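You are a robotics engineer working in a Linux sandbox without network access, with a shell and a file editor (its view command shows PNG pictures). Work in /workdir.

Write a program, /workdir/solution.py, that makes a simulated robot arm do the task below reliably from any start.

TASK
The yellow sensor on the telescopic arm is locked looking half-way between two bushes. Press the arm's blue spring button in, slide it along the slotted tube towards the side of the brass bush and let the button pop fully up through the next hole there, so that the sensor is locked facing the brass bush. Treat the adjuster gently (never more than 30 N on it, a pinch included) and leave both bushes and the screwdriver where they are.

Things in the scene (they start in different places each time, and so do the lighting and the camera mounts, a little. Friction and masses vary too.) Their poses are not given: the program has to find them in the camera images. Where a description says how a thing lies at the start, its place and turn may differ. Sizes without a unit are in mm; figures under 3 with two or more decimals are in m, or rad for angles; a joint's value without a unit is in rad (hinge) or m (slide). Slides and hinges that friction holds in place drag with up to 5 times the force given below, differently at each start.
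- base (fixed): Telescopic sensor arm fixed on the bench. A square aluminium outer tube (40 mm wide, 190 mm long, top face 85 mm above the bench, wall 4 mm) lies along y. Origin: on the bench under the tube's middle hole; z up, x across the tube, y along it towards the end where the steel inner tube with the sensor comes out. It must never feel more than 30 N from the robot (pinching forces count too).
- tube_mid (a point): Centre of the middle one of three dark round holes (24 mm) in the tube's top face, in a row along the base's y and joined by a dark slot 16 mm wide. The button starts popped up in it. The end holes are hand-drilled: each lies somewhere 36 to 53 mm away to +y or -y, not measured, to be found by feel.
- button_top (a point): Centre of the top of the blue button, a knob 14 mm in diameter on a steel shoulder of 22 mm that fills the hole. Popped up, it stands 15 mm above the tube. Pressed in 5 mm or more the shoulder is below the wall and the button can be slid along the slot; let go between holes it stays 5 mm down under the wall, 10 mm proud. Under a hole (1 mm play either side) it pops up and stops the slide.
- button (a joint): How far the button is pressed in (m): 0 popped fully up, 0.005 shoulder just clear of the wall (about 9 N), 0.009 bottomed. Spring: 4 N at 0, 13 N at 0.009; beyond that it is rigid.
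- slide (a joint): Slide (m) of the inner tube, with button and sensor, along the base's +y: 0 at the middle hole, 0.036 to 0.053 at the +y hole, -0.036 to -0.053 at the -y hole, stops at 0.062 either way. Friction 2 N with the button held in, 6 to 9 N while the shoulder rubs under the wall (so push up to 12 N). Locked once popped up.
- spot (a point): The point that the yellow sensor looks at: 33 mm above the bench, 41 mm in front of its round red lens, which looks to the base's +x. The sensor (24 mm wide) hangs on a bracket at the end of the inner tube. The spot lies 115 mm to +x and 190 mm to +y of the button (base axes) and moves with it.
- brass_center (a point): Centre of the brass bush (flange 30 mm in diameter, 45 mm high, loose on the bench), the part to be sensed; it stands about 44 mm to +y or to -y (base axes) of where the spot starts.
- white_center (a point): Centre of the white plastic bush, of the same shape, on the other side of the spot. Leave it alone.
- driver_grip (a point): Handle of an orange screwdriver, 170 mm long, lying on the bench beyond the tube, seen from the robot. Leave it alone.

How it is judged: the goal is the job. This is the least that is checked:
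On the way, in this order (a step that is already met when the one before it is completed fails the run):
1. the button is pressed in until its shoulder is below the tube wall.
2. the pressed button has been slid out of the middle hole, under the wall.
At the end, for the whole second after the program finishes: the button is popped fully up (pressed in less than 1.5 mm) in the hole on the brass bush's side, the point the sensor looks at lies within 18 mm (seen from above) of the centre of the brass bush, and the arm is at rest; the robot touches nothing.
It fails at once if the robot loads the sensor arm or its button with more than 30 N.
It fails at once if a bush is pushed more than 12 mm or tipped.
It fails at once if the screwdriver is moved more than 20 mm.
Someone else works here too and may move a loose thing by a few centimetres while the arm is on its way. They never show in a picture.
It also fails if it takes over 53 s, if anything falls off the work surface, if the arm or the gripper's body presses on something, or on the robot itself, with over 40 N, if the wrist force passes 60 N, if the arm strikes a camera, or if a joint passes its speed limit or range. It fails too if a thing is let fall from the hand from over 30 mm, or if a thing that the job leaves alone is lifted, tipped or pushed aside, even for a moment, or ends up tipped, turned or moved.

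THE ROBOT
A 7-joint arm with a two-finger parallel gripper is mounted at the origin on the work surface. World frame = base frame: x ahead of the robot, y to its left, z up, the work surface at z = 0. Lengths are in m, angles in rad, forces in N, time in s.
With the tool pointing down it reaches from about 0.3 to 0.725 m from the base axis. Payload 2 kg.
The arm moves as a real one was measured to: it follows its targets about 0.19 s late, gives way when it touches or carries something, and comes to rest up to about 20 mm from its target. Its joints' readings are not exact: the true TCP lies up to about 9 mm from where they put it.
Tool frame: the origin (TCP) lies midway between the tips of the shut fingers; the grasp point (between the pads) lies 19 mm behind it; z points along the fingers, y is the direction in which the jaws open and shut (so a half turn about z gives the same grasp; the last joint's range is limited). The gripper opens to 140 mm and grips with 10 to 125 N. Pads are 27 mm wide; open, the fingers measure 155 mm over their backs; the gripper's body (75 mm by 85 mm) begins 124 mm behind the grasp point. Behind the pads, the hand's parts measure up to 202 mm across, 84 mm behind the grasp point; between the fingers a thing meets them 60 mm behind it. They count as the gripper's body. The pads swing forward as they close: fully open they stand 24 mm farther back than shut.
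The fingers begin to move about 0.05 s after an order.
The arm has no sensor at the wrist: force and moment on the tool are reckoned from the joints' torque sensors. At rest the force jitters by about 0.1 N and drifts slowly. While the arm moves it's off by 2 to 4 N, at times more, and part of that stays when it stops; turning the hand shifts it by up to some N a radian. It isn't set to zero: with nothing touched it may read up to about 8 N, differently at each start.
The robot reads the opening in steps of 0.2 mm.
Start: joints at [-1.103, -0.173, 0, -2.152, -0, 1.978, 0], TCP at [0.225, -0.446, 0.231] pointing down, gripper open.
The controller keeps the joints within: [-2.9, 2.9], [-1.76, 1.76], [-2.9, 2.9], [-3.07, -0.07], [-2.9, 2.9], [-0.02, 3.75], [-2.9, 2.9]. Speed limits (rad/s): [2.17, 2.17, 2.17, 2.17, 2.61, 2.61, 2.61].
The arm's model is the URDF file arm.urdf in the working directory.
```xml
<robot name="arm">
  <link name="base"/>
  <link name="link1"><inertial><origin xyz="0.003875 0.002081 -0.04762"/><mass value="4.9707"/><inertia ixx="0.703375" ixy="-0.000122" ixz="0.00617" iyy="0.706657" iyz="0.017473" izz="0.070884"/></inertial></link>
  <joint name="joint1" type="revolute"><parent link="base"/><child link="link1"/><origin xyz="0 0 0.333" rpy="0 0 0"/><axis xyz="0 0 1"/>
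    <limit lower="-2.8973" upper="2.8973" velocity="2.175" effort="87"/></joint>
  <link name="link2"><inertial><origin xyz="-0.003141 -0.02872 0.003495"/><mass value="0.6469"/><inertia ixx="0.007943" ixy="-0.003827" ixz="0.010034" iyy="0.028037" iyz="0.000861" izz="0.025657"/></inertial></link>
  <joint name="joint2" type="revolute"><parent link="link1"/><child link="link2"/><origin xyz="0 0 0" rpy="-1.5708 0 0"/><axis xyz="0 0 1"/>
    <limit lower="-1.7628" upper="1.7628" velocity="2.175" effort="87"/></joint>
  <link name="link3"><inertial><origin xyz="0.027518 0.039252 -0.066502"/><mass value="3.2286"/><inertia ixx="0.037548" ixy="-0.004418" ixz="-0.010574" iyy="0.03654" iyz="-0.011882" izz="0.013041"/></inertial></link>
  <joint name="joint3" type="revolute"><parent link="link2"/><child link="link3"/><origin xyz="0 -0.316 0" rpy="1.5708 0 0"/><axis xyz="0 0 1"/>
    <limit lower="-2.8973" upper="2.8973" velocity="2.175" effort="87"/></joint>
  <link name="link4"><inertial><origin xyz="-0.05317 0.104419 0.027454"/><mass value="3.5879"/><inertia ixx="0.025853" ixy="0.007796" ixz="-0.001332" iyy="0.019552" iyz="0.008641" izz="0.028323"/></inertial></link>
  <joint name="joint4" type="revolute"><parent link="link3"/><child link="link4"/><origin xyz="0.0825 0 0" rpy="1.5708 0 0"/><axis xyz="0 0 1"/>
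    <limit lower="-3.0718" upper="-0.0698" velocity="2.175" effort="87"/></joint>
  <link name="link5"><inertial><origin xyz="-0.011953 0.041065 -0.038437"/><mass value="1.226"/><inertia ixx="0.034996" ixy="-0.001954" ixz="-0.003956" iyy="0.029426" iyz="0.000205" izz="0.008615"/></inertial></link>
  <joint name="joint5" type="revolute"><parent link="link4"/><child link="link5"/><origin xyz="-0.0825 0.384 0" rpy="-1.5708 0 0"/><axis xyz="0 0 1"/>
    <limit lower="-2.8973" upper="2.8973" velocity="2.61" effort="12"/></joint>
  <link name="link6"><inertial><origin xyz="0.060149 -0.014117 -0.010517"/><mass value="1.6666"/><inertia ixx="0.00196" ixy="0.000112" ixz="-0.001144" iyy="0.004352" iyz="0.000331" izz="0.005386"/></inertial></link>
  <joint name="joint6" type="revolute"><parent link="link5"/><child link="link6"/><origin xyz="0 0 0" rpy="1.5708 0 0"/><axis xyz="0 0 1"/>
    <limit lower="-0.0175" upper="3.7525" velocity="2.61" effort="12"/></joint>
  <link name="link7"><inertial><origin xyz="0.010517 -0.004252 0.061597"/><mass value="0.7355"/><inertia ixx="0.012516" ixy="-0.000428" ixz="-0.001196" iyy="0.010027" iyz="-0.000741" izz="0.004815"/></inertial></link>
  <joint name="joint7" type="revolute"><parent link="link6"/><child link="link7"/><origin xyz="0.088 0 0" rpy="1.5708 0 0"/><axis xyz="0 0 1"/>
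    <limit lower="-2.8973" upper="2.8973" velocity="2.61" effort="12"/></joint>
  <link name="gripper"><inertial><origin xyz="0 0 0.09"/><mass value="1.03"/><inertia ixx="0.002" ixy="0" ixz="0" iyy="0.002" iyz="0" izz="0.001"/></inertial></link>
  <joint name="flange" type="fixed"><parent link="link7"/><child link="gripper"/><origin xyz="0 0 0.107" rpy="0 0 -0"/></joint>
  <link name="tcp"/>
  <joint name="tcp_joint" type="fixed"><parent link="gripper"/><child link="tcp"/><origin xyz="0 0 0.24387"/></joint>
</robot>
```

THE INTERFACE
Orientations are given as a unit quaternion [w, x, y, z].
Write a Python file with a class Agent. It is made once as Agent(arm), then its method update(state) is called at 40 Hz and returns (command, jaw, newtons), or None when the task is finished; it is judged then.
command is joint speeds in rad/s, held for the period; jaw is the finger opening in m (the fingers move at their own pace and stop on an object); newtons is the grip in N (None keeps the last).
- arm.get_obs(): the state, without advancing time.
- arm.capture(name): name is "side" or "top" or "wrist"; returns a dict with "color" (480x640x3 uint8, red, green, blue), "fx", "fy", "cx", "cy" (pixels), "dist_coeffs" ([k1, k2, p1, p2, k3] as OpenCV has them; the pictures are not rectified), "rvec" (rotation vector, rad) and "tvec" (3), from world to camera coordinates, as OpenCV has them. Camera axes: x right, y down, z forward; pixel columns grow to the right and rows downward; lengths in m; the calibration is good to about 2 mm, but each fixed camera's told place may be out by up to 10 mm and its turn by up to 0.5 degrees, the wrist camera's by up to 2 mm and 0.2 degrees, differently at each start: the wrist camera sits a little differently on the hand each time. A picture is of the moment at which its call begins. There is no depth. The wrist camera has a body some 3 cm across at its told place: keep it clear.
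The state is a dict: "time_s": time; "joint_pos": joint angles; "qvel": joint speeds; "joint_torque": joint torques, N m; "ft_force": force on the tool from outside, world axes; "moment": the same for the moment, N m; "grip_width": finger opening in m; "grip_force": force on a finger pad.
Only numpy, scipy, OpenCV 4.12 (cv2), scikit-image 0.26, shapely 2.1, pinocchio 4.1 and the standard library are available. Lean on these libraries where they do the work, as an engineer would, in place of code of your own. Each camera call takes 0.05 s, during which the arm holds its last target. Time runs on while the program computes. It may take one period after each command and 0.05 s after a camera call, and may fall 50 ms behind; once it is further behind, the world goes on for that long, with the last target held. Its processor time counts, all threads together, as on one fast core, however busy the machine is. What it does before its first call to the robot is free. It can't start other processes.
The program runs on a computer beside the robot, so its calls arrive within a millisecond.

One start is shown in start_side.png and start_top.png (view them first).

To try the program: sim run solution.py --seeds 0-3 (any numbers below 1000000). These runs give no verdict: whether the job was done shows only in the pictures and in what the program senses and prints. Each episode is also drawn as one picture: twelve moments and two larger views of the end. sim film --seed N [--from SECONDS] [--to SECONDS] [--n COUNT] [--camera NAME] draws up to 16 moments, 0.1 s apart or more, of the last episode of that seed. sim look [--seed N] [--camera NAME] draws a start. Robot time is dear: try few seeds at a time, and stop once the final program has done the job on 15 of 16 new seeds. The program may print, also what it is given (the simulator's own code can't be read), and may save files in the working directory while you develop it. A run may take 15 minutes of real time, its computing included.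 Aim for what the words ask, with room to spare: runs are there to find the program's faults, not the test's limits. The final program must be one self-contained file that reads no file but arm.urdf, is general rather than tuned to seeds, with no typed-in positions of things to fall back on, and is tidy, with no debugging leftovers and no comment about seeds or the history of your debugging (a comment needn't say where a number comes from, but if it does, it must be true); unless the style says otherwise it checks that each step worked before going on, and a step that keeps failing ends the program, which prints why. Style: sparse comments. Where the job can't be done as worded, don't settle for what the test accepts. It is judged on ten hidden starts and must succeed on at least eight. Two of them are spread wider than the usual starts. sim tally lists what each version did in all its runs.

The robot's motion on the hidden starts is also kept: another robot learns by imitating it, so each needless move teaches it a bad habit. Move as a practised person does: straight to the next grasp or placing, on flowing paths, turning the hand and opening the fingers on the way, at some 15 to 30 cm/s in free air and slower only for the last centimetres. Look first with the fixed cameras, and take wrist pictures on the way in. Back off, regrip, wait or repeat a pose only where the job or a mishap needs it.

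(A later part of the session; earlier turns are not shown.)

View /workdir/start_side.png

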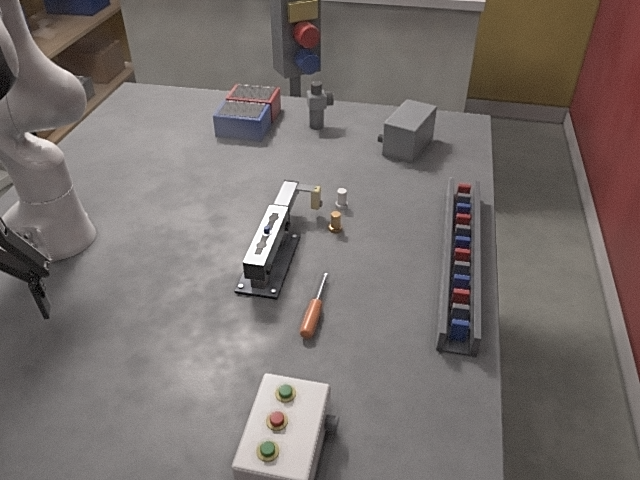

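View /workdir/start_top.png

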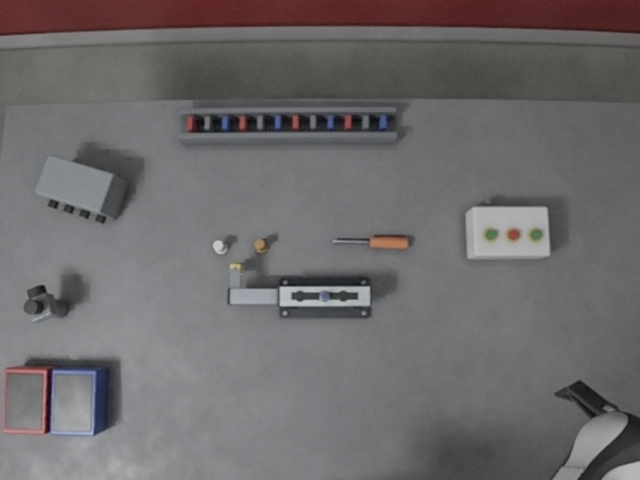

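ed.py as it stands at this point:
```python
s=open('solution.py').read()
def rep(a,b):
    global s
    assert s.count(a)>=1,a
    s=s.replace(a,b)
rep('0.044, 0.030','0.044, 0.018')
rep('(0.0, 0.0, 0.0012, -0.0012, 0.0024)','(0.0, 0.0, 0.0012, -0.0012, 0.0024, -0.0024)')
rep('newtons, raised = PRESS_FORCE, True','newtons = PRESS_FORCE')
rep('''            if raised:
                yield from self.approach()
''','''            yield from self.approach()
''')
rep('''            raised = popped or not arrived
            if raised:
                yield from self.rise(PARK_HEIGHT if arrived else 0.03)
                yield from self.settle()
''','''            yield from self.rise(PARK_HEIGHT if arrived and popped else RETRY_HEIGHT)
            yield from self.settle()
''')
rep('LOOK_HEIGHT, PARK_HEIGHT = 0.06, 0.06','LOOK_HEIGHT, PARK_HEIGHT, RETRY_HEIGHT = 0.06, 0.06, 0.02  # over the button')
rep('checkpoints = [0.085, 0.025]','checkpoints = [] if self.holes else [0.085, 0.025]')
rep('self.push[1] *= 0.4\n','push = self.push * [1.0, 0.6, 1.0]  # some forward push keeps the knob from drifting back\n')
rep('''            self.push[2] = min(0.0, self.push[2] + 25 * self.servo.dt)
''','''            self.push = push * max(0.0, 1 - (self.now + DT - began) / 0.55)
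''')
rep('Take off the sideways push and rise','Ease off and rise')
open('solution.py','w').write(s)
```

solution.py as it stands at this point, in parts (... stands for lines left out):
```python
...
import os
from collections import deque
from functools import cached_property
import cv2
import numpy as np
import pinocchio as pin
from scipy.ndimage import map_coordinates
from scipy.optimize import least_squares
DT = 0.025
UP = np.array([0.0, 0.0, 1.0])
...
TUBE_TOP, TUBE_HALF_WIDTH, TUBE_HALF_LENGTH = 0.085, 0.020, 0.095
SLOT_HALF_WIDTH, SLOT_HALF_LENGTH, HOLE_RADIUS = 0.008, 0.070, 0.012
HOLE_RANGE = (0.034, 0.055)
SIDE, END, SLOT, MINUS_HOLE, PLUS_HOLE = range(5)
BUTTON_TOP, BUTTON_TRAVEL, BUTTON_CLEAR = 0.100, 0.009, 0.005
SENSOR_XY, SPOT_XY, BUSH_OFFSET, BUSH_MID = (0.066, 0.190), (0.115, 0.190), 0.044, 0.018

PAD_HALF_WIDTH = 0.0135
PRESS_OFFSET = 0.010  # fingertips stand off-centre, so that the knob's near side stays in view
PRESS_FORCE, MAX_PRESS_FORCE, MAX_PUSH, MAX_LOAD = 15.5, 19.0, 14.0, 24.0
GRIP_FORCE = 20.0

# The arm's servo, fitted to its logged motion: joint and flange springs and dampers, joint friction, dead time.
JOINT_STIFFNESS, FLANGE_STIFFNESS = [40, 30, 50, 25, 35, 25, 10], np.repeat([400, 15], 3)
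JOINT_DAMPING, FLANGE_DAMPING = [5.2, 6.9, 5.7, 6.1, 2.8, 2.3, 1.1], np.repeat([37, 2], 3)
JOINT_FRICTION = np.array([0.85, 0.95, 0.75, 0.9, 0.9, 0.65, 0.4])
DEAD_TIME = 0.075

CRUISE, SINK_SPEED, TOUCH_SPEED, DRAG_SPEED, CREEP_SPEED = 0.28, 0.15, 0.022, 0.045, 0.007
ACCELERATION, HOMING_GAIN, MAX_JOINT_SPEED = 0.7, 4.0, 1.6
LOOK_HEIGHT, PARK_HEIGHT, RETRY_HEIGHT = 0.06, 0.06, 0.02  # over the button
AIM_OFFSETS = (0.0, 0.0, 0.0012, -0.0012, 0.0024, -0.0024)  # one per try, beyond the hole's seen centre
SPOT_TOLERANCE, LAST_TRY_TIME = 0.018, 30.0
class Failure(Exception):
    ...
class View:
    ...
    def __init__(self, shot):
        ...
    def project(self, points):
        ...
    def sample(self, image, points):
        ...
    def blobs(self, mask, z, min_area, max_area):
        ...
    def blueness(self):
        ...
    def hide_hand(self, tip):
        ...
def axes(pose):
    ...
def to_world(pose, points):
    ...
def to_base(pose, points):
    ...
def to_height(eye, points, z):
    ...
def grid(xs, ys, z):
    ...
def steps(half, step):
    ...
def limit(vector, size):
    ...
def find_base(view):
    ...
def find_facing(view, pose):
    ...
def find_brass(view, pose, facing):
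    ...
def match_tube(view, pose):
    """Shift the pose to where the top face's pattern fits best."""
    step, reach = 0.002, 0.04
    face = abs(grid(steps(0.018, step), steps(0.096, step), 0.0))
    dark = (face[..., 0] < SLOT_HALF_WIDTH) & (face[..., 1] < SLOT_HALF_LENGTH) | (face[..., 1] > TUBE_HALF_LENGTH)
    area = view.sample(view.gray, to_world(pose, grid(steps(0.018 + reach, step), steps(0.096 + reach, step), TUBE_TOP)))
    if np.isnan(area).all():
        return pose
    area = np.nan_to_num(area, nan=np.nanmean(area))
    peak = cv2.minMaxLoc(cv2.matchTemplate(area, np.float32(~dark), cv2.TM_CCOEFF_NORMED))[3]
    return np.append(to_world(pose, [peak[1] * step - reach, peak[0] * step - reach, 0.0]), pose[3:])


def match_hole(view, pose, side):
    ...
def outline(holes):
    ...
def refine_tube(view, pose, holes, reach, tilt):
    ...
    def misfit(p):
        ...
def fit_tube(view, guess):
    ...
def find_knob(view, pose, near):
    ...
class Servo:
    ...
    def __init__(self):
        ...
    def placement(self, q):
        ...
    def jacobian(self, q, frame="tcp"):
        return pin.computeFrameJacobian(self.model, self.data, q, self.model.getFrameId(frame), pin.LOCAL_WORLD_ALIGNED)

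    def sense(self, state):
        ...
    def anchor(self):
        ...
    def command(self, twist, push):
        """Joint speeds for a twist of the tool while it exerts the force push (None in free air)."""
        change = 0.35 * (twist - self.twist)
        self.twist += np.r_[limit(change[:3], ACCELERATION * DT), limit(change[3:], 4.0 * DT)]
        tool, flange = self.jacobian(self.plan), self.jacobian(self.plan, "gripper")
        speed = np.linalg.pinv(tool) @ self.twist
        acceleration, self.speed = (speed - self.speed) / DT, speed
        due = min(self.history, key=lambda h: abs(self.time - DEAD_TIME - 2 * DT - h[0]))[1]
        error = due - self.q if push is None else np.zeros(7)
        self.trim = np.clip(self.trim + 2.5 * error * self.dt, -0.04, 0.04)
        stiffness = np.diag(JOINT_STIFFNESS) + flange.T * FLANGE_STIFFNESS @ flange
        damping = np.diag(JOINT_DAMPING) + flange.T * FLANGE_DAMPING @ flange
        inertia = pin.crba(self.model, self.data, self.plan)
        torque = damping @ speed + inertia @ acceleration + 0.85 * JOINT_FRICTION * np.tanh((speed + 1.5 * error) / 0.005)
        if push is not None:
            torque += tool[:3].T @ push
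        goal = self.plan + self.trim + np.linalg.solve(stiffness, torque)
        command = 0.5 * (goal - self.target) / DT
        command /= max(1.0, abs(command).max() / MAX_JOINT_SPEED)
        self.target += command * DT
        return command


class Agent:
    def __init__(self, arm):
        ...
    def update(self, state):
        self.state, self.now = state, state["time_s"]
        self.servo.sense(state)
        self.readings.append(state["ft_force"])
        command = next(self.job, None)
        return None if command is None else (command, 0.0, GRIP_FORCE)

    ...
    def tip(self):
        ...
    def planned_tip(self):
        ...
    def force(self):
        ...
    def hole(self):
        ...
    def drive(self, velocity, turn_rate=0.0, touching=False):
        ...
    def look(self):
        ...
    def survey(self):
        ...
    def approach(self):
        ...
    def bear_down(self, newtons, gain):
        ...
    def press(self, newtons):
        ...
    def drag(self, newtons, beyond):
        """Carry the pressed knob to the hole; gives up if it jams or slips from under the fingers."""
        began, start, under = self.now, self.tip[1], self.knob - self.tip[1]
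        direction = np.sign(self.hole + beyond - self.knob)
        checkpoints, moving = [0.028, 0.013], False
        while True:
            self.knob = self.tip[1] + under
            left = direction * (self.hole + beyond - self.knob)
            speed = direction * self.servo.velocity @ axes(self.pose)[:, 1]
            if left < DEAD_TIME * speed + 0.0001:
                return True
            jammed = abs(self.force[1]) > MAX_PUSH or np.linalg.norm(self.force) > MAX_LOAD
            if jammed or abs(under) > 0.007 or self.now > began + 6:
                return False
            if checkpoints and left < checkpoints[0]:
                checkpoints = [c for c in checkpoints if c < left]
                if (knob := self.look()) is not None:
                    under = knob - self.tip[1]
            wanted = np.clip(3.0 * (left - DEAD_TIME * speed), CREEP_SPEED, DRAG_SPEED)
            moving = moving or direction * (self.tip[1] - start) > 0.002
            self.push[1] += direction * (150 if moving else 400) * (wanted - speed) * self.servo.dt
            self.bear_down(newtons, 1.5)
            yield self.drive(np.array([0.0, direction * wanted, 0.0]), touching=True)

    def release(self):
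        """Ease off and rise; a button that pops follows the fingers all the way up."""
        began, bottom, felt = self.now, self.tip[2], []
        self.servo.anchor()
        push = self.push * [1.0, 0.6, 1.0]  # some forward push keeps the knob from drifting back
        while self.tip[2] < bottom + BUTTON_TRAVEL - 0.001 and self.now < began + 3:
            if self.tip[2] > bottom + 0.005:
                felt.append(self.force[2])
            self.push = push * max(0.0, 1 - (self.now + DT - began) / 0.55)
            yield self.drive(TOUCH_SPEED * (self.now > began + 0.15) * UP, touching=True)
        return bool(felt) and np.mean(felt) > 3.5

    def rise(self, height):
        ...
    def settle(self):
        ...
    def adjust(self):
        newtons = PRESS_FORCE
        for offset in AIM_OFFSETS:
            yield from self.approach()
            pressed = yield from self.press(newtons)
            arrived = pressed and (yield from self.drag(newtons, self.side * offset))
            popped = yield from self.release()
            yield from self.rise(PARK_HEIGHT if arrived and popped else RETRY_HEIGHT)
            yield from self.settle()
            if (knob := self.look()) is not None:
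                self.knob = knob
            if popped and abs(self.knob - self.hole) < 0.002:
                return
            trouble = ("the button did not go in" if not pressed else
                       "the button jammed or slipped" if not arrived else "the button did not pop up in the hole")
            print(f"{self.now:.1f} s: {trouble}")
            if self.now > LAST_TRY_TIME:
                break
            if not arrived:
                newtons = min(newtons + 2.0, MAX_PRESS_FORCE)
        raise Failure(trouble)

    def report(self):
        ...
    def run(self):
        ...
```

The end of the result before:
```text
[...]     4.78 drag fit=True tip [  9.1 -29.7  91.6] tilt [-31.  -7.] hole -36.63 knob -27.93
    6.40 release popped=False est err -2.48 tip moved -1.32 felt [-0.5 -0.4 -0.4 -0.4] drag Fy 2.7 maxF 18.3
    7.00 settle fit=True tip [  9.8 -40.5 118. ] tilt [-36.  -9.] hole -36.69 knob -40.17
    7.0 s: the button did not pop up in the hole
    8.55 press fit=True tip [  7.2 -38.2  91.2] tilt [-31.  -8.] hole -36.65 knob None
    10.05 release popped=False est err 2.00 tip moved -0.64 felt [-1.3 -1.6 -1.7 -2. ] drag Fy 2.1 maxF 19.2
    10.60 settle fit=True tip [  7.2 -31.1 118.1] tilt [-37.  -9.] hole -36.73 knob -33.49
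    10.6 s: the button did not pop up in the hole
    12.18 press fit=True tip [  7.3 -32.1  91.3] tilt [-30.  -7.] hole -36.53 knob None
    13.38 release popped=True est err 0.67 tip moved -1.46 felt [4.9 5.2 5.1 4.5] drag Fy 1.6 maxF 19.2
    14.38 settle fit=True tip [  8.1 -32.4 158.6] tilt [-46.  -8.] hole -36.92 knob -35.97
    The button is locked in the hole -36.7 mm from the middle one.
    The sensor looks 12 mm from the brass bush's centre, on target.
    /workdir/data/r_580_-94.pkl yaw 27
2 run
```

```bash
cd /workdir; cat > ed.py <<'E'
s=open('solution.py').read()
def rep(a,b):
    global s
    assert s.count(a)==1,a
    s=s.replace(a,b)
rep('PRESS_OFFSET = 0.010 ','PRESS_OFFSET = 0.0105 ')
rep('''                if (knob := self.look()) is not None:
                    under = knob - self.tip[1]
''','''                knob = self.look()
                under = (self.knob if knob is None else knob) - self.tip[1]
''')
rep('''            self.servo.anchor()
''' if False else '''        self.state, self.now = state, state["time_s"]
''','''        self.state, self.now = state, state["time_s"]
''')
rep('''    area = view.sample(view.gray, to_world(pose, grid(steps(0.018 + reach, step), steps(0.096 + reach, step), TUBE_TOP)))
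''','''    around = grid(steps(0.018 + reach, step), steps(0.096 + reach, step), TUBE_TOP)
    area = view.sample(view.gray, to_world(pose, around))
''')
rep('''        torque = damping @ speed + inertia @ acceleration + 0.85 * JOINT_FRICTION * np.tanh((speed + 1.5 * error) / 0.005)
''','''        friction = 0.85 * JOINT_FRICTION * np.tanh((speed + 1.5 * error) / 0.005)
        torque = damping @ speed + inertia @ acceleration + friction
''')
rep("# The arm's servo, fitted to its logged motion: joint and flange springs and dampers, joint friction, dead time.","# A model of the arm's servo that matches its motion: joint and flange springs and dampers, friction, dead time.")
rep('''        return pin.computeFrameJacobian(self.model, self.data, q, self.model.getFrameId(frame), pin.LOCAL_WORLD_ALIGNED)
''','''        index = self.model.getFrameId(frame)
        return pin.computeFrameJacobian(self.model, self.data, q, index, pin.LOCAL_WORLD_ALIGNED)
''')
open('solution.py','w').write(s)
E
python3 ed.py; cat solution.py; python3 -c "
import pinocchio as pin,numpy as np
m=pin.buildModelFromUrdf('arm.urdf');M=pin.crba(m,m.createData(),np.ones(7));print(abs(M-M.T).max())"; sim run solution.py --seeds 100-107
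```

```text
"""Lock the telescopic sensor arm facing the brass bush.

The shut fingertips press the button, drag it to the hole while the wrist camera watches
knob and hole, and feel it follow them up as they rise.
"""
import os
from collections import deque
from functools import cached_property

import cv2
import numpy as np
import pinocchio as pin
from scipy.ndimage import map_coordinates
from scipy.optimize import least_squares

DT = 0.025
UP = np.array([0.0, 0.0, 1.0])

# Sensor arm, in its base frame (m).
TUBE_TOP, TUBE_HALF_WIDTH, TUBE_HALF_LENGTH = 0.085, 0.020, 0.095
SLOT_HALF_WIDTH, SLOT_HALF_LENGTH, HOLE_RADIUS = 0.008, 0.070, 0.012
HOLE_RANGE = (0.034, 0.055)
SIDE, END, SLOT, MINUS_HOLE, PLUS_HOLE = range(5)
BUTTON_TOP, BUTTON_TRAVEL, BUTTON_CLEAR = 0.100, 0.009, 0.005
SENSOR_XY, SPOT_XY, BUSH_OFFSET, BUSH_MID = (0.066, 0.190), (0.115, 0.190), 0.044, 0.018

PAD_HALF_WIDTH = 0.0135
PRESS_OFFSET = 0.0105  # fingertips stand off-centre, so that the knob's near side stays in view
PRESS_FORCE, MAX_PRESS_FORCE, MAX_PUSH, MAX_LOAD = 15.5, 19.0, 14.0, 24.0
GRIP_FORCE = 20.0

# A model of the arm's servo that matches its motion: joint and flange springs and dampers, friction, dead time.
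JOINT_STIFFNESS, FLANGE_STIFFNESS = [40, 30, 50, 25, 35, 25, 10], np.repeat([400, 15], 3)
JOINT_DAMPING, FLANGE_DAMPING = [5.2, 6.9, 5.7, 6.1, 2.8, 2.3, 1.1], np.repeat([37, 2], 3)
JOINT_FRICTION = np.array([0.85, 0.95, 0.75, 0.9, 0.9, 0.65, 0.4])
DEAD_TIME = 0.075

CRUISE, SINK_SPEED, TOUCH_SPEED, DRAG_SPEED, CREEP_SPEED = 0.28, 0.15, 0.022, 0.045, 0.007
ACCELERATION, HOMING_GAIN, MAX_JOINT_SPEED = 0.7, 4.0, 1.6
LOOK_HEIGHT, PARK_HEIGHT, RETRY_HEIGHT = 0.06, 0.06, 0.02  # over the button
AIM_OFFSETS = (0.0, 0.0, 0.0012, -0.0012, 0.0024, -0.0024)  # one per try, beyond the hole's seen centre
SPOT_TOLERANCE, LAST_TRY_TIME = 0.018, 30.0


class Failure(Exception):
    pass


class View:
    """One picture with its calibration."""

    def __init__(self, shot):
        self.rgb = shot["color"]
        self.gray = cv2.cvtColor(self.rgb, cv2.COLOR_RGB2GRAY).astype(np.float32)
        self.K = np.array([[shot["fx"], 0, shot["cx"]], [0, shot["fy"], shot["cy"]], [0, 0, 1.0]])
        self.dist = np.asarray(shot["dist_coeffs"], float)
        self.rvec = np.asarray(shot["rvec"], float)
        self.tvec = np.asarray(shot["tvec"], float).ravel()
        self.R = cv2.Rodrigues(self.rvec)[0]
        self.eye = -self.R.T @ self.tvec

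    def project(self, points):
        pixels = cv2.projectPoints(points.reshape(-1, 3), self.rvec, self.tvec, self.K, self.dist)[0]
        return pixels.reshape(points.shape[:-1] + (2,))

    def sample(self, image, points):
        pixels = self.project(points)
        return map_coordinates(image, [pixels[..., 1], pixels[..., 0]], order=1, cval=np.nan)

    def blobs(self, mask, z, min_area, max_area):
        _, _, stats, centres = cv2.connectedComponentsWithStats(mask.astype(np.uint8))
        area = stats[1:, cv2.CC_STAT_AREA]
        centres = centres[1:][(area >= min_area) & (area <= max_area)]
        if not len(centres):
            return np.empty((0, 3))
        flat = cv2.undistortPoints(centres[:, None], self.K, self.dist)[:, 0]
        return to_height(self.eye, self.eye + np.c_[flat, np.ones(len(flat))] @ self.R, z)

    @cached_property
    def blueness(self):
        """Positive for blue, negative for yellow and brass, zero for the bench."""
        r, g, b = cv2.split(cv2.GaussianBlur(self.rgb, (0, 0), 0.7).astype(np.float32))
        warm = (r + g) / 2
        tint = (b - warm) / (np.maximum(b, warm) + 20)
        return tint - np.median(tint[::8, ::8])

    def hide_hand(self, tip):
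        """Blank the shut fingers, given the point at which their near edges meet."""
        half = np.array([[22, -5], [26, 31], [44, 31], [44, 52], [88, 52], [320, 240]])
        outline = np.vstack([half, half[::-1] * [-1, 1]]) + self.project(tip)
        mask = cv2.fillPoly(np.zeros(self.gray.shape, np.uint8), [outline.astype(np.int32)], 1)
        self.gray[mask > 0] = np.nan


def axes(pose):
    """A pose is the base's (x, y, z, roll, pitch, yaw) in the frame that the joint readings imply."""
    return pin.rpy.rpyToMatrix(pose[3:6])


def to_world(pose, points):
    return np.asarray(points) @ axes(pose).T + pose[:3]


def to_base(pose, points):
    return (points - pose[:3]) @ axes(pose)


def to_height(eye, points, z):
    """Move points along their sight lines to height z."""
    rays = points - eye
    return eye + rays * (z - eye[2]) / rays[..., 2:]


def grid(xs, ys, z):
    return np.stack(np.broadcast_arrays(np.asarray(xs)[:, None], np.asarray(ys)[None], z), -1)


def steps(half, step):
    count = round(half / step)
    return np.arange(-count, count + 1) * step


def limit(vector, size):
    return vector * min(1.0, size / (np.linalg.norm(vector) + 1e-12))


def find_base(view):
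    """Rough pose, from the small blue spot that sits in a dark slot between bright rims."""
    rim = grid([-0.015, 0.015], steps(0.085, 0.01), TUBE_TOP).reshape(-1, 3)
    slot = grid([0.0], np.r_[-0.065:-0.02:10j, 0.02:0.065:10j], TUBE_TOP).reshape(-1, 3)
    yaws = np.radians(np.arange(-90, 90))
    turns = np.array([pin.rpy.rotate("z", yaw).T for yaw in yaws])
    best, pose = 0.15, None
    for x, y, _ in view.blobs(view.blueness > 0.14, BUTTON_TOP, 6, 120):
        if not 0.25 < np.hypot(x, y) < 0.8:
            continue
        bright = view.sample(view.gray, rim @ turns + [x, y, 0])
        dark = view.sample(view.gray, slot @ turns + [x, y, 0])
        low, high = dark.mean(1) + dark.std(1), bright.mean(1) - bright.std(1)
        contrast = np.nan_to_num((high - low) / (high + low + 1))
        if contrast.max() > best:
            best, pose = contrast.max(), np.array([x, y, 0.0, 0.0, 0.0, yaws[contrast.argmax()]])
    return pose


def find_facing(view, pose):
    """+1 if the yellow sensor hangs where the pose says, -1 if the arm lies the other way round."""
    sensor = grid(SENSOR_XY[0] + steps(0.02, 0.002), SENSOR_XY[1] + steps(0.02, 0.002), 0.06)
    return min((1, -1), key=lambda s: np.nansum(view.sample(view.blueness, to_world(pose, sensor * [s, s, 1]))))


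def find_brass(view, pose, facing):
    """The brass bush's (x, y) offset from where the spot starts, or None."""
    blobs = view.blobs(view.blueness < -0.14, BUSH_MID + pose[2], 30, 3000)
    offsets = to_base(pose, blobs)[:, :2] - facing * np.array(SPOT_XY)
    misses = np.hypot(offsets[:, 0], abs(offsets[:, 1]) - BUSH_OFFSET)
    return offsets[misses.argmin()] if len(misses) and misses.min() < 0.035 else None


def match_tube(view, pose):
    """Shift the pose to where the top face's pattern fits best."""
    step, reach = 0.002, 0.04
    face = abs(grid(steps(0.018, step), steps(0.096, step), 0.0))
    dark = (face[..., 0] < SLOT_HALF_WIDTH) & (face[..., 1] < SLOT_HALF_LENGTH) | (face[..., 1] > TUBE_HALF_LENGTH)
    around = grid(steps(0.018 + reach, step), steps(0.096 + reach, step), TUBE_TOP)
    area = view.sample(view.gray, to_world(pose, around))
    if np.isnan(area).all():
        return pose
    area = np.nan_to_num(area, nan=np.nanmean(area))
    peak = cv2.minMaxLoc(cv2.matchTemplate(area, np.float32(~dark), cv2.TM_CCOEFF_NORMED))[3]
    return np.append(to_world(pose, [peak[1] * step - reach, peak[0] * step - reach, 0.0]), pose[3:])


def match_hole(view, pose, side):
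    ys = side * np.arange(*HOLE_RANGE, 0.0005)
    bulges = grid([-0.010, 0.010], steps(0.006, 0.001), TUBE_TOP).reshape(-1, 3)
    shade = view.sample(view.gray, to_world(pose, bulges + np.outer(ys, [0, 1, 0])[:, None]))
    return ys[np.ma.masked_invalid(shade).mean(1).argmin()]


def outline(holes):
    """Points on the top face's edges: place, direction from dark to bright, and kind of edge."""
    rows = [(-TUBE_HALF_WIDTH, y, 1, 0, SIDE) for y in steps(0.09, 0.006)]
    for s in (-1, 1):
        rows += [(s * SLOT_HALF_WIDTH, y, s, 0, SLOT) for y in steps(0.066, 0.003)
                 if min(abs(y - h) for h in (0, *holes)) > HOLE_RADIUS]
        rows += [(x, s * SLOT_HALF_LENGTH, 0, s, SLOT) for x in steps(0.005, 0.001)]
        rows += [(x, s * TUBE_HALF_LENGTH, 0, -s, END) for x in steps(0.015, 0.003)]
        for kind, hole in zip((MINUS_HOLE, PLUS_HOLE), holes):
            rows += [(s * HOLE_RADIUS * np.cos(a), hole + HOLE_RADIUS * np.sin(a), s * np.cos(a), np.sin(a), kind)
                     for a in steps(0.7, 0.1)]
    x, y, nx, ny, kind = np.array(rows, float).T
    return np.c_[x, y, np.full_like(x, TUBE_TOP)], np.c_[nx, ny, np.zeros_like(x)], kind


def refine_tube(view, pose, holes, reach, tilt):
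    """Fit pose and holes to the edges found within reach; also gives the share of the outline that fits."""
    points, normals, kind = outline(holes)
    across = steps(reach, 0.00025)
    profiles = view.sample(view.gray, to_world(pose, points[:, None] + normals[:, None] * across[:, None]))
    slope = np.gradient(profiles, axis=1)
    slope[np.isnan(slope).any(1)] = 0
    seen = slope.max(1) > 1.5
    if seen.mean() < 0.4:
        return pose, holes, 0.0
    points, normals, kind, slope = points[seen], normals[seen], kind[seen], slope[seen]
    near_peak = abs(across - across[slope.argmax(1), None]) < 0.0009
    weight = np.maximum(slope - 0.4 * slope.max(1, keepdims=True), 0) * near_peak
    edges = to_world(pose, points + normals * (weight @ across / weight.sum(1))[:, None])
    # Unknown besides the pose: where the two holes lie, and how far each kind of edge seems to be displaced.
    extras = np.c_[(kind == MINUS_HOLE) * normals[:, 1], (kind == PLUS_HOLE) * normals[:, 1],
                   kind >= SLOT, kind == END, kind == SIDE]

    def misfit(p):
        found = to_height(to_base(p, view.eye), to_base(p, edges), TUBE_TOP)
        error_mm = 1000 * (((found - points) * normals).sum(1) - extras @ p[6:])
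        return np.r_[error_mm, [6, 30] * (p[3:5] - tilt), 100 * p[6:]]

    fit = least_squares(misfit, np.r_[pose, np.zeros(5)], loss="soft_l1", f_scale=0.3, x_scale="jac", max_nfev=20)
    return fit.x[:6], holes + fit.x[6:8], np.sum(abs(fit.fun[:len(edges)]) < 0.5) / len(seen)


def fit_tube(view, guess):
    """Pose and the two end holes' y from a wrist picture, or None."""
    pose = match_tube(view, guess)
    for reach in (0.007, 0.005, 0.002):
        holes = np.array([match_hole(view, pose, side) for side in (-1, 1)])
        pose, holes, share = refine_tube(view, pose, holes, reach, guess[3:5])
    return (pose, holes) if share > 0.6 and abs(pose[2]) < 0.02 and abs(pose[3:5]).max() < 0.12 else None


def find_knob(view, pose, near):
    """The knob's y along the slot, or None."""
    ys = near + steps(0.02, 0.0004)
    patch = to_world(pose, grid(steps(0.009, 0.0006), ys, BUTTON_TOP - BUTTON_TRAVEL))
    weight = np.clip((np.nan_to_num(view.sample(view.blueness, patch)) - 0.12) / 0.12, 0, 1).sum(0)
    return weight @ ys / weight.sum() if weight.sum() > 40 else None


class Servo:
    """Steers the soft arm along a planned motion by feeding its damping, inertia and friction forward."""

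    def __init__(self):
        beside = os.path.join(os.path.dirname(os.path.abspath(__file__)), "arm.urdf")
        self.model = pin.buildModelFromUrdf("arm.urdf" if os.path.exists("arm.urdf") else beside)
        self.data = self.model.createData()
        self.plan = None
        self.twist, self.speed, self.trim = np.zeros(6), np.zeros(7), np.zeros(7)
        self.history = deque(maxlen=8)

    def placement(self, q):
        pin.framesForwardKinematics(self.model, self.data, q)
        return self.data.oMf[self.model.getFrameId("tcp")].copy()

    def jacobian(self, q, frame="tcp"):
        index = self.model.getFrameId(frame)
        return pin.computeFrameJacobian(self.model, self.data, q, index, pin.LOCAL_WORLD_ALIGNED)

    def sense(self, state):
        self.q = state["joint_pos"]
        if self.plan is None:
            self.plan, self.target, self.time = self.q.copy(), self.q.copy(), state["time_s"] - DT
        self.dt, self.time = min(state["time_s"] - self.time, 0.1), state["time_s"]
        self.plan = self.plan + self.speed * self.dt
        self.history.append((self.time, self.plan))
        self.tcp, self.planned = self.placement(self.q), self.placement(self.plan)
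        self.velocity = (self.jacobian(self.q) @ state["qvel"])[:3]

    def anchor(self):
        """Restart the plan, at rest, from where the arm is."""
        self.plan, self.planned = self.q.copy(), self.tcp
        self.twist, self.speed = np.zeros(6), np.zeros(7)
        self.history.clear()
        self.history.append((self.time, self.plan))

    def command(self, twist, push):
        """Joint speeds for a twist of the tool while it exerts the force push (None in free air)."""
        change = 0.35 * (twist - self.twist)
        self.twist += np.r_[limit(change[:3], ACCELERATION * DT), limit(change[3:], 4.0 * DT)]
        tool, flange = self.jacobian(self.plan), self.jacobian(self.plan, "gripper")
        speed = np.linalg.pinv(tool) @ self.twist
        acceleration, self.speed = (speed - self.speed) / DT, speed
        due = min(self.history, key=lambda h: abs(self.time - DEAD_TIME - 2 * DT - h[0]))[1]
        error = due - self.q if push is None else np.zeros(7)
        self.trim = np.clip(self.trim + 2.5 * error * self.dt, -0.04, 0.04)
        stiffness = np.diag(JOINT_STIFFNESS) + flange.T * FLANGE_STIFFNESS @ flange
        damping = np.diag(JOINT_DAMPING) + flange.T * FLANGE_DAMPING @ flange
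        inertia = pin.crba(self.model, self.data, self.plan)
        friction = 0.85 * JOINT_FRICTION * np.tanh((speed + 1.5 * error) / 0.005)
        torque = damping @ speed + inertia @ acceleration + friction
        if push is not None:
            torque += tool[:3].T @ push
        goal = self.plan + self.trim + np.linalg.solve(stiffness, torque)
        command = 0.5 * (goal - self.target) / DT
        command /= max(1.0, abs(command).max() / MAX_JOINT_SPEED)
        self.target += command * DT
        return command


class Agent:
    def __init__(self, arm):
        self.arm = arm
        self.servo = Servo()
        self.readings = deque(maxlen=10)
        self.force_zero = np.zeros(3)
        self.push = np.zeros(3)
        self.pose = self.view = None
        self.facing = self.side = 0
        self.holes = []
        self.knob = 0.0
        self.job = self.run()

    def update(self, state):
        self.state, self.now = state, state["time_s"]
        self.servo.sense(state)
        self.readings.append(state["ft_force"])
        command = next(self.job, None)
        return None if command is None else (command, 0.0, GRIP_FORCE)

    @property
    def tip(self):
        return to_base(self.pose, self.servo.tcp.translation)

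    @property
    def planned_tip(self):
        return to_base(self.pose, self.servo.planned.translation)

    @property
    def force(self):
        """Contact force on the fingers, base axes."""
        return (np.mean(list(self.readings)[-2:], axis=0) - self.force_zero) @ axes(self.pose)

    @property
    def hole(self):
        return np.median(self.holes)

    def drive(self, velocity, turn_rate=0.0, touching=False):
        """Move the tip at a velocity in base axes, turning the hand towards square with the tube."""
        base = axes(self.pose)
        spin = turn_rate * pin.log3(base @ np.diag([1.0, -1.0, -1.0]) @ self.servo.planned.rotation.T)
        return self.servo.command(np.r_[base @ velocity, spin], base @ self.push if touching else None)

    def look(self):
        """Update base pose and hole from a wrist picture; gives the knob's y if that shows too."""
        view = self.view = View(self.arm.capture("wrist"))
        view.hide_hand(self.servo.tcp.act(np.array([-PAD_HALF_WIDTH, 0.0, 0.0])))
        fit = fit_tube(view, self.pose)
        if fit is None:
            return None
        self.pose = fit[0]
        self.holes.append(fit[1][int(self.side > 0)])
        return find_knob(view, self.pose, self.knob)

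    def survey(self):
        for _ in range(4):
            view = View(self.arm.capture("top"))
            pose = find_base(view)
            if pose is not None:
                self.facing = find_facing(view, pose)
                if (brass := find_brass(view, pose, self.facing)) is not None:
                    self.pose, self.side = pose, np.sign(brass[1])
                    return
            yield np.zeros(7)
        raise Failure("cannot see the " + ("sensor arm" if pose is None else "brass bush"))

    def approach(self):
        """One arc from wherever the hand is down to just over the knob, corrected by wrist pictures."""
        began = next_look = self.now
        checkpoints = [] if self.holes else [0.085, 0.025]
        while True:
            goal = np.array([PRESS_OFFSET, self.knob])
            gap, height = goal - self.planned_tip[:2], self.planned_tip[2] - BUTTON_TOP
            distance = np.linalg.norm(gap)
            if self.holes and height < 0.002:
                self.force_zero = np.mean(self.readings, axis=0)
                return
            if self.now > began + 8:
                raise Failure("cannot reach the button" if self.holes else "the wrist camera cannot find the tube")
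            due = not self.holes or checkpoints and height < checkpoints[0]
            if due and distance < 0.05 and self.now >= next_look:
                self.look()
                checkpoints, next_look = [c for c in checkpoints if c < height], self.now + 0.25
            miss = max(distance, np.linalg.norm(goal - self.tip[:2]) - 0.003)
            floor = 0.12 * np.tanh(miss / 0.07) + (0.0 if self.holes else LOOK_HEIGHT)
            speed = CRUISE * np.tanh(HOMING_GAIN * distance / CRUISE)
            sink = np.clip(TOUCH_SPEED + 3.0 * (height - floor - 0.005), 0.0, SINK_SPEED)
            turn_rate = min(HOMING_GAIN, 1.3 * (speed + 0.001) / (distance + 1e-4)) * min(1.0, (self.now - began) / 0.4)
            yield self.drive(np.append(limit(HOMING_GAIN * gap, speed), -sink), turn_rate)

    def bear_down(self, newtons, gain):
        self.push[2] -= np.clip(gain * (newtons - self.force[2]), -25, 25) * self.servo.dt

    def press(self, newtons):
        began = self.now
        self.push[:] = 0
        while self.force[2] < newtons - 2:
            too_deep = self.tip[2] < BUTTON_TOP - BUTTON_TRAVEL - 0.0045
            if too_deep or self.now > began + 3 or np.linalg.norm(self.force) > MAX_LOAD:
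                return False
            self.bear_down(newtons, 3.0)
            sink = TOUCH_SPEED * (self.planned_tip[2] > BUTTON_TOP - BUTTON_TRAVEL + 0.001)
            yield self.drive(-sink * UP, touching=True)
        return self.tip[2] < BUTTON_TOP - BUTTON_CLEAR

    def drag(self, newtons, beyond):
        """Carry the pressed knob to the hole; gives up if it jams or slips from under the fingers."""
        began, start, under = self.now, self.tip[1], self.knob - self.tip[1]
        direction = np.sign(self.hole + beyond - self.knob)
        checkpoints, moving = [0.028, 0.013], False
        while True:
            self.knob = self.tip[1] + under
            left = direction * (self.hole + beyond - self.knob)
            speed = direction * self.servo.velocity @ axes(self.pose)[:, 1]
            if left < DEAD_TIME * speed + 0.0001:
                return True
            jammed = abs(self.force[1]) > MAX_PUSH or np.linalg.norm(self.force) > MAX_LOAD
            if jammed or abs(under) > 0.007 or self.now > began + 6:
                return False
            if checkpoints and left < checkpoints[0]:
                checkpoints = [c for c in checkpoints if c < left]
                knob = self.look()
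                under = (self.knob if knob is None else knob) - self.tip[1]
            wanted = np.clip(3.0 * (left - DEAD_TIME * speed), CREEP_SPEED, DRAG_SPEED)
            moving = moving or direction * (self.tip[1] - start) > 0.002
            self.push[1] += direction * (150 if moving else 400) * (wanted - speed) * self.servo.dt
            self.bear_down(newtons, 1.5)
            yield self.drive(np.array([0.0, direction * wanted, 0.0]), touching=True)

    def release(self):
        """Ease off and rise; a button that pops follows the fingers all the way up."""
        began, bottom, felt = self.now, self.tip[2], []
        self.servo.anchor()
        push = self.push * [1.0, 0.6, 1.0]  # some forward push keeps the knob from drifting back
        while self.tip[2] < bottom + BUTTON_TRAVEL - 0.001 and self.now < began + 3:
            if self.tip[2] > bottom + 0.005:
                felt.append(self.force[2])
            self.push = push * max(0.0, 1 - (self.now + DT - began) / 0.55)
            yield self.drive(TOUCH_SPEED * (self.now > began + 0.15) * UP, touching=True)
        return bool(felt) and np.mean(felt) > 3.5

    def rise(self, height):
        began = self.now
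        while (left := BUTTON_TOP + height - self.planned_tip[2]) > 0.002 and self.now < began + 2:
            yield self.drive(min(SINK_SPEED, 0.01 + HOMING_GAIN * left) * UP)

    def settle(self):
        for _ in range(8):
            yield self.drive(np.zeros(3))
        for _ in range(40):
            if abs(self.state["qvel"]).max() < 0.01:
                return
            yield np.zeros(7)

    def adjust(self):
        newtons = PRESS_FORCE
        for offset in AIM_OFFSETS:
            yield from self.approach()
            pressed = yield from self.press(newtons)
            arrived = pressed and (yield from self.drag(newtons, self.side * offset))
            popped = yield from self.release()
            yield from self.rise(PARK_HEIGHT if arrived and popped else RETRY_HEIGHT)
            yield from self.settle()
            if (knob := self.look()) is not None:
                self.knob = knob
            if popped and abs(self.knob - self.hole) < 0.002:
                return
            trouble = ("the button did not go in" if not pressed else
                       "the button jammed or slipped" if not arrived else "the button did not pop up in the hole")
            print(f"{self.now:.1f} s: {trouble}")
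            if self.now > LAST_TRY_TIME:
                break
            if not arrived:
                newtons = min(newtons + 2.0, MAX_PRESS_FORCE)
        raise Failure(trouble)

    def report(self):
        print(f"The button is locked in the hole {1000 * self.hole:+.1f} mm from the middle one.")
        brass = find_brass(self.view, self.pose, self.facing)
        if brass is None:
            print("The brass bush does not show in the last picture, so the sensor's aim is unchecked.")
        else:
            miss = np.linalg.norm(brass - [0.0, self.hole])
            verdict = "on target" if miss < SPOT_TOLERANCE else "off target: the bush is not in line with the hole"
            print(f"The sensor looks {1000 * miss:.0f} mm from the brass bush's centre, {verdict}.")

    def run(self):
        try:
            yield from self.survey()
            yield from self.adjust()
            self.report()
        except Failure as failure:
            print(f"Stopped: {failure}.")
            if self.pose is not None:
                yield from self.rise(PARK_HEIGHT)
                yield from self.settle()
0.0
seed 100: ran (8.7 s)
  peaks (forces smoothed over 0.04 s; joint_speed as a share of its limit): {'wrist_N': 19.51, 'joint_speed': 0.18}
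  printed:
    The button is locked in the hole +37.7 mm from the middle one.
    The sensor looks 8 mm from the brass bush's centre, on target.
seed 101: ran (8.12 s)
  peaks (forces smoothed over 0.04 s; joint_speed as a share of its limit): {'wrist_N': 15.35, 'joint_speed': 0.22}
  printed:
    The button is locked in the hole -39.1 mm from the middle one.
    The sensor looks 2 mm from the brass bush's centre, on target.
seed 102: ran (8.55 s)
  peaks (forces smoothed over 0.04 s; joint_speed as a share of its limit): {'wrist_N': 19.87, 'joint_speed': 0.18}
  printed:
    The button is locked in the hole -52.7 mm from the middle one.
    The sensor looks 9 mm from the brass bush's centre, on target.
seed 103: ran (9.02 s)
  peaks (forces smoothed over 0.04 s; joint_speed as a share of its limit): {'wrist_N': 19.25, 'joint_speed': 0.17}
  printed:
    The button is locked in the hole +51.5 mm from the middle one.
    The sensor looks 4 mm from the brass bush's centre, on target.
seed 104: ran (8.37 s)
  peaks (forces smoothed over 0.04 s; joint_speed as a share of its limit): {'wrist_N': 17.8, 'joint_speed': 0.22}
  printed:
    The button is locked in the hole -36.8 mm from the middle one.
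    The sensor looks 6 mm from the brass bush's centre, on target.
seed 105: ran (9.0 s)
  peaks (forces smoothed over 0.04 s; joint_speed as a share of its limit): {'wrist_N': 18.47, 'joint_speed': 0.21}
  printed:
    The button is locked in the hole +50.9 mm from the middle one.
    The sensor looks 4 mm from the brass bush's centre, on target.
seed 106: ran (8.92 s)
  peaks (forces smoothed over 0.04 s; joint_speed as a share of its limit): {'wrist_N': 17.56, 'joint_speed': 0.23}
  printed:
    The button is locked in the hole +50.3 mm from the middle one.
    The sensor looks 16 mm from the brass bush's centre, on target.
seed 107: ran (8.5 s)
  peaks (forces smoothed over 0.04 s; joint_speed as a share of its limit): {'wrist_N': 17.4, 'joint_speed': 0.17}
  printed:
    The button is locked in the hole -38.9 mm from the middle one.
    The sensor looks 1 mm from the brass bush's centre, on target.
seed 100 drawn, picture: /workdir/pics/film_38_100.png
seed 101 drawn, picture: /workdir/pics/film_38_101.png
seed 102 drawn, picture: /workdir/pics/film_38_102.png
seed 103 drawn, picture: /workdir/pics/film_38_103.png
seed 104 drawn, picture: /workdir/pics/film_38_104.png
seed 105 drawn, picture: /workdir/pics/film_38_105.png
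seed 106 drawn, picture: /workdir/pics/film_38_106.png
seed 107 drawn, picture: /workdir/pics/film_38_107.png
8 run
```

```bash
cd /workdir; sim run solution.py --seeds 108-115 | grep -v drawn; python3 - <<'E'
import cv2,glob,numpy as np
ims=[]
for s in range(100,116):
    f=sorted(glob.glob(f'pics/film_*_{s}.png'))[-1];im=cv2.imread(f)[675:,:600][130:400].copy();cv2.putText(im,str(s),(5,22),0,.8,(0,255,0),2);ims.append(im)
ims+=[ims[0]*0]*2
cv2.imwrite('a.png',np.vstack([np.hstack(ims[i:i+3]) for i in range(0,18,3)]))
E
```

View /workdir/a.png

```text
seed 108: ran (8.85 s)
  peaks (forces smoothed over 0.04 s; joint_speed as a share of its limit): {'wrist_N': 17.96, 'joint_speed': 0.23}
  printed:
    The button is locked in the hole +51.9 mm from the middle one.
    The sensor looks 8 mm from the brass bush's centre, on target.
seed 109: ran (8.65 s)
  peaks (forces smoothed over 0.04 s; joint_speed as a share of its limit): {'wrist_N': 18.95, 'joint_speed': 0.18}
  printed:
    The button is locked in the hole +53.1 mm from the middle one.
    The sensor looks 8 mm from the brass bush's centre, on target.
seed 110: ran (8.55 s)
  peaks (forces smoothed over 0.04 s; joint_speed as a share of its limit): {'wrist_N': 17.83, 'joint_speed': 0.2}
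  printed:
    The button is locked in the hole +38.6 mm from the middle one.
    The sensor looks 5 mm from the brass bush's centre, on target.
seed 111: ran (8.6 s)
  peaks (forces smoothed over 0.04 s; joint_speed as a share of its limit): {'wrist_N': 18.75, 'joint_speed': 0.19}
  printed:
    The button is locked in the hole -51.3 mm from the middle one.
    The sensor looks 8 mm from the brass bush's centre, on target.
seed 112: ran (9.0 s)
  peaks (forces smoothed over 0.04 s; joint_speed as a share of its limit): {'wrist_N': 19.34, 'joint_speed': 0.2}
  printed:
    The button is locked in the hole -36.8 mm from the middle one.
    The sensor looks 7 mm from the brass bush's centre, on target.
seed 113: ran (8.37 s)
  peaks (forces smoothed over 0.04 s; joint_speed as a share of its limit): {'wrist_N': 20.05, 'joint_speed': 0.18}
  printed:
    The button is locked in the hole -50.8 mm from the middle one.
    The sensor looks 10 mm from the brass bush's centre, on target.
seed 114: ran (8.67 s)
  peaks (forces smoothed over 0.04 s; joint_speed as a share of its limit): {'wrist_N': 20.16, 'joint_speed': 0.18}
  printed:
    The button is locked in the hole +50.4 mm from the middle one.
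    The sensor looks 7 mm from the brass bush's centre, on target.
seed 115: ran (8.45 s)
  peaks (forces smoothed over 0.04 s; joint_speed as a share of its limit): {'wrist_N': 20.77, 'joint_speed': 0.17}
  printed:
    The button is locked in the hole -38.8 mm from the middle one.
    The sensor looks 8 mm from the brass bush's centre, on target.
8 run
```

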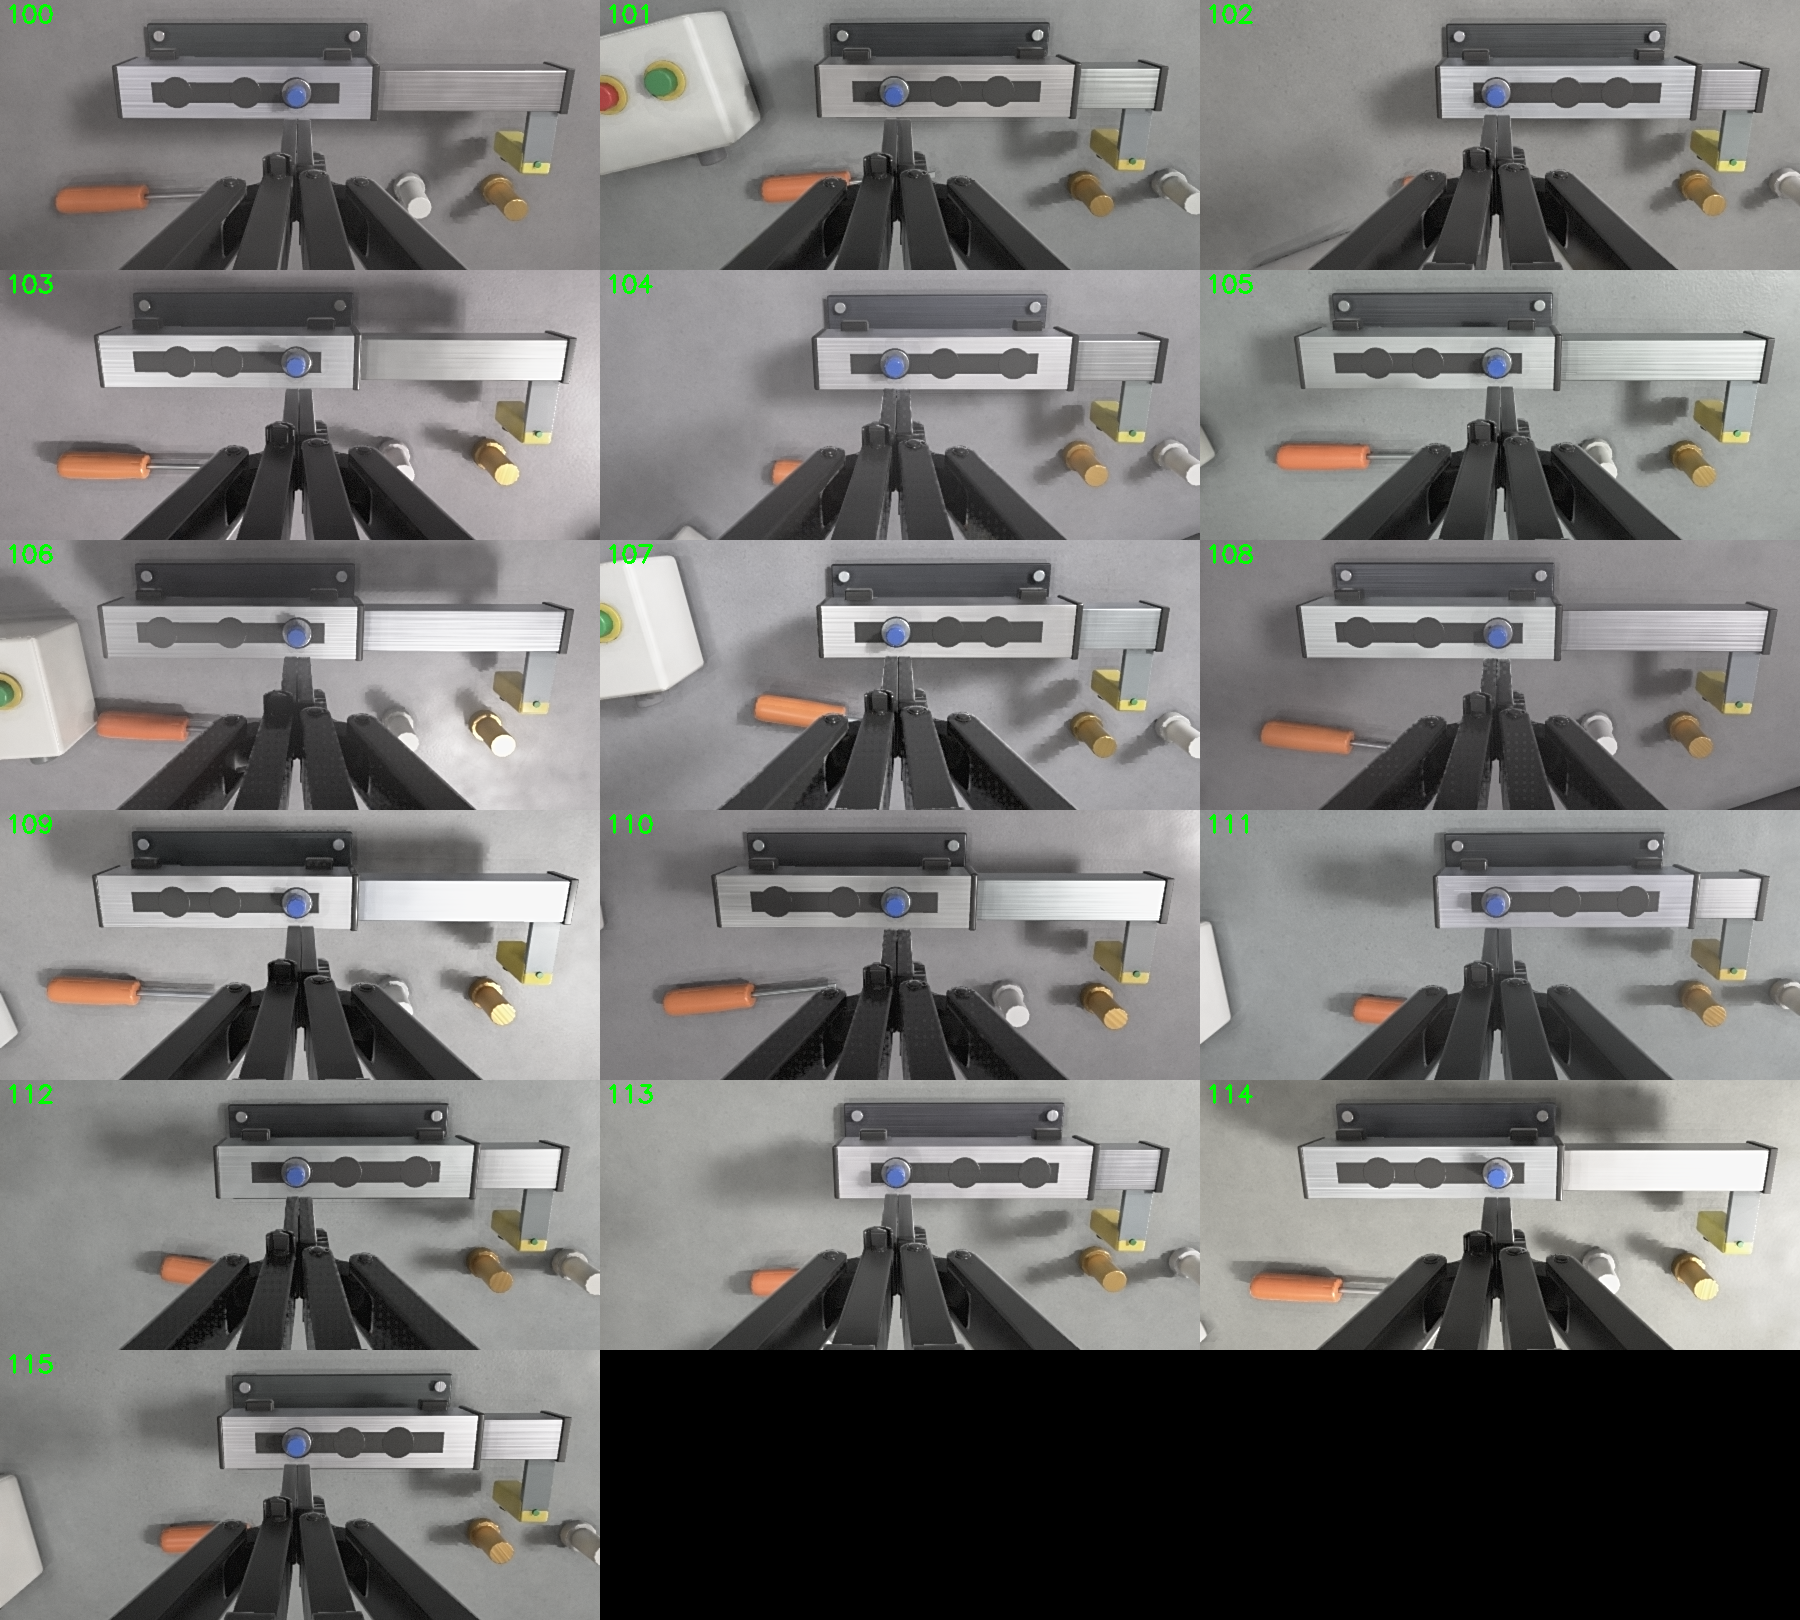

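```bash
cd /workdir; mkdir -p /tmp/dev && for f in *; do case $f in solution.py|arm.urdf|pics|start_*.png) ;; *) mv "$f" /tmp/dev/;; esac; done; ls; sim tally
```

```text
arm.urdf
pics
solution.py
start_side.png
start_top.png
version 1, probe.py: 8 runs, on seeds 0-7; peak wrist force 0 N, highest fall 0 mm, largest shift of a thing to be left alone 0 mm
version 2, exp1.py: 2 runs, on seeds 0-1; peak wrist force 18 N, highest fall 0 mm, largest shift of a thing to be left alone 0 mm
version 3, dev.py: 2 runs, on seeds 0-1; peak wrist force 20 N, highest fall 0 mm, largest shift of a thing to be left alone 0 mm
version 4, dev.py: 4 runs, on seeds 0,2-4; peak wrist force 18 N, highest fall 0 mm, largest shift of a thing to be left alone 0 mm
version 5, dev.py: 5 runs, on seeds 1,4-7; peak wrist force 19 N, highest fall 0 mm, largest shift of a thing to be left alone 0 mm
version 6, dev.py: 2 runs, on seeds 8-9; peak wrist force 23 N, highest fall 0 mm, largest shift of a thing to be left alone 0 mm
version 7, mu.py: 5 runs, on seeds 10-14; peak wrist force 10 N, highest fall 0 mm, largest shift of a thing to be left alone 0 mm
version 8, dev.py: 2 runs, on seeds 8-9; peak wrist force 19 N, highest fall 0 mm, largest shift of a thing to be left alone 0 mm
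version 9, solution.py as it stands: 16 runs, on seeds 100-115; peak wrist force 21 N, highest fall 0 mm, largest shift of a thing to be left alone 0 mm
```

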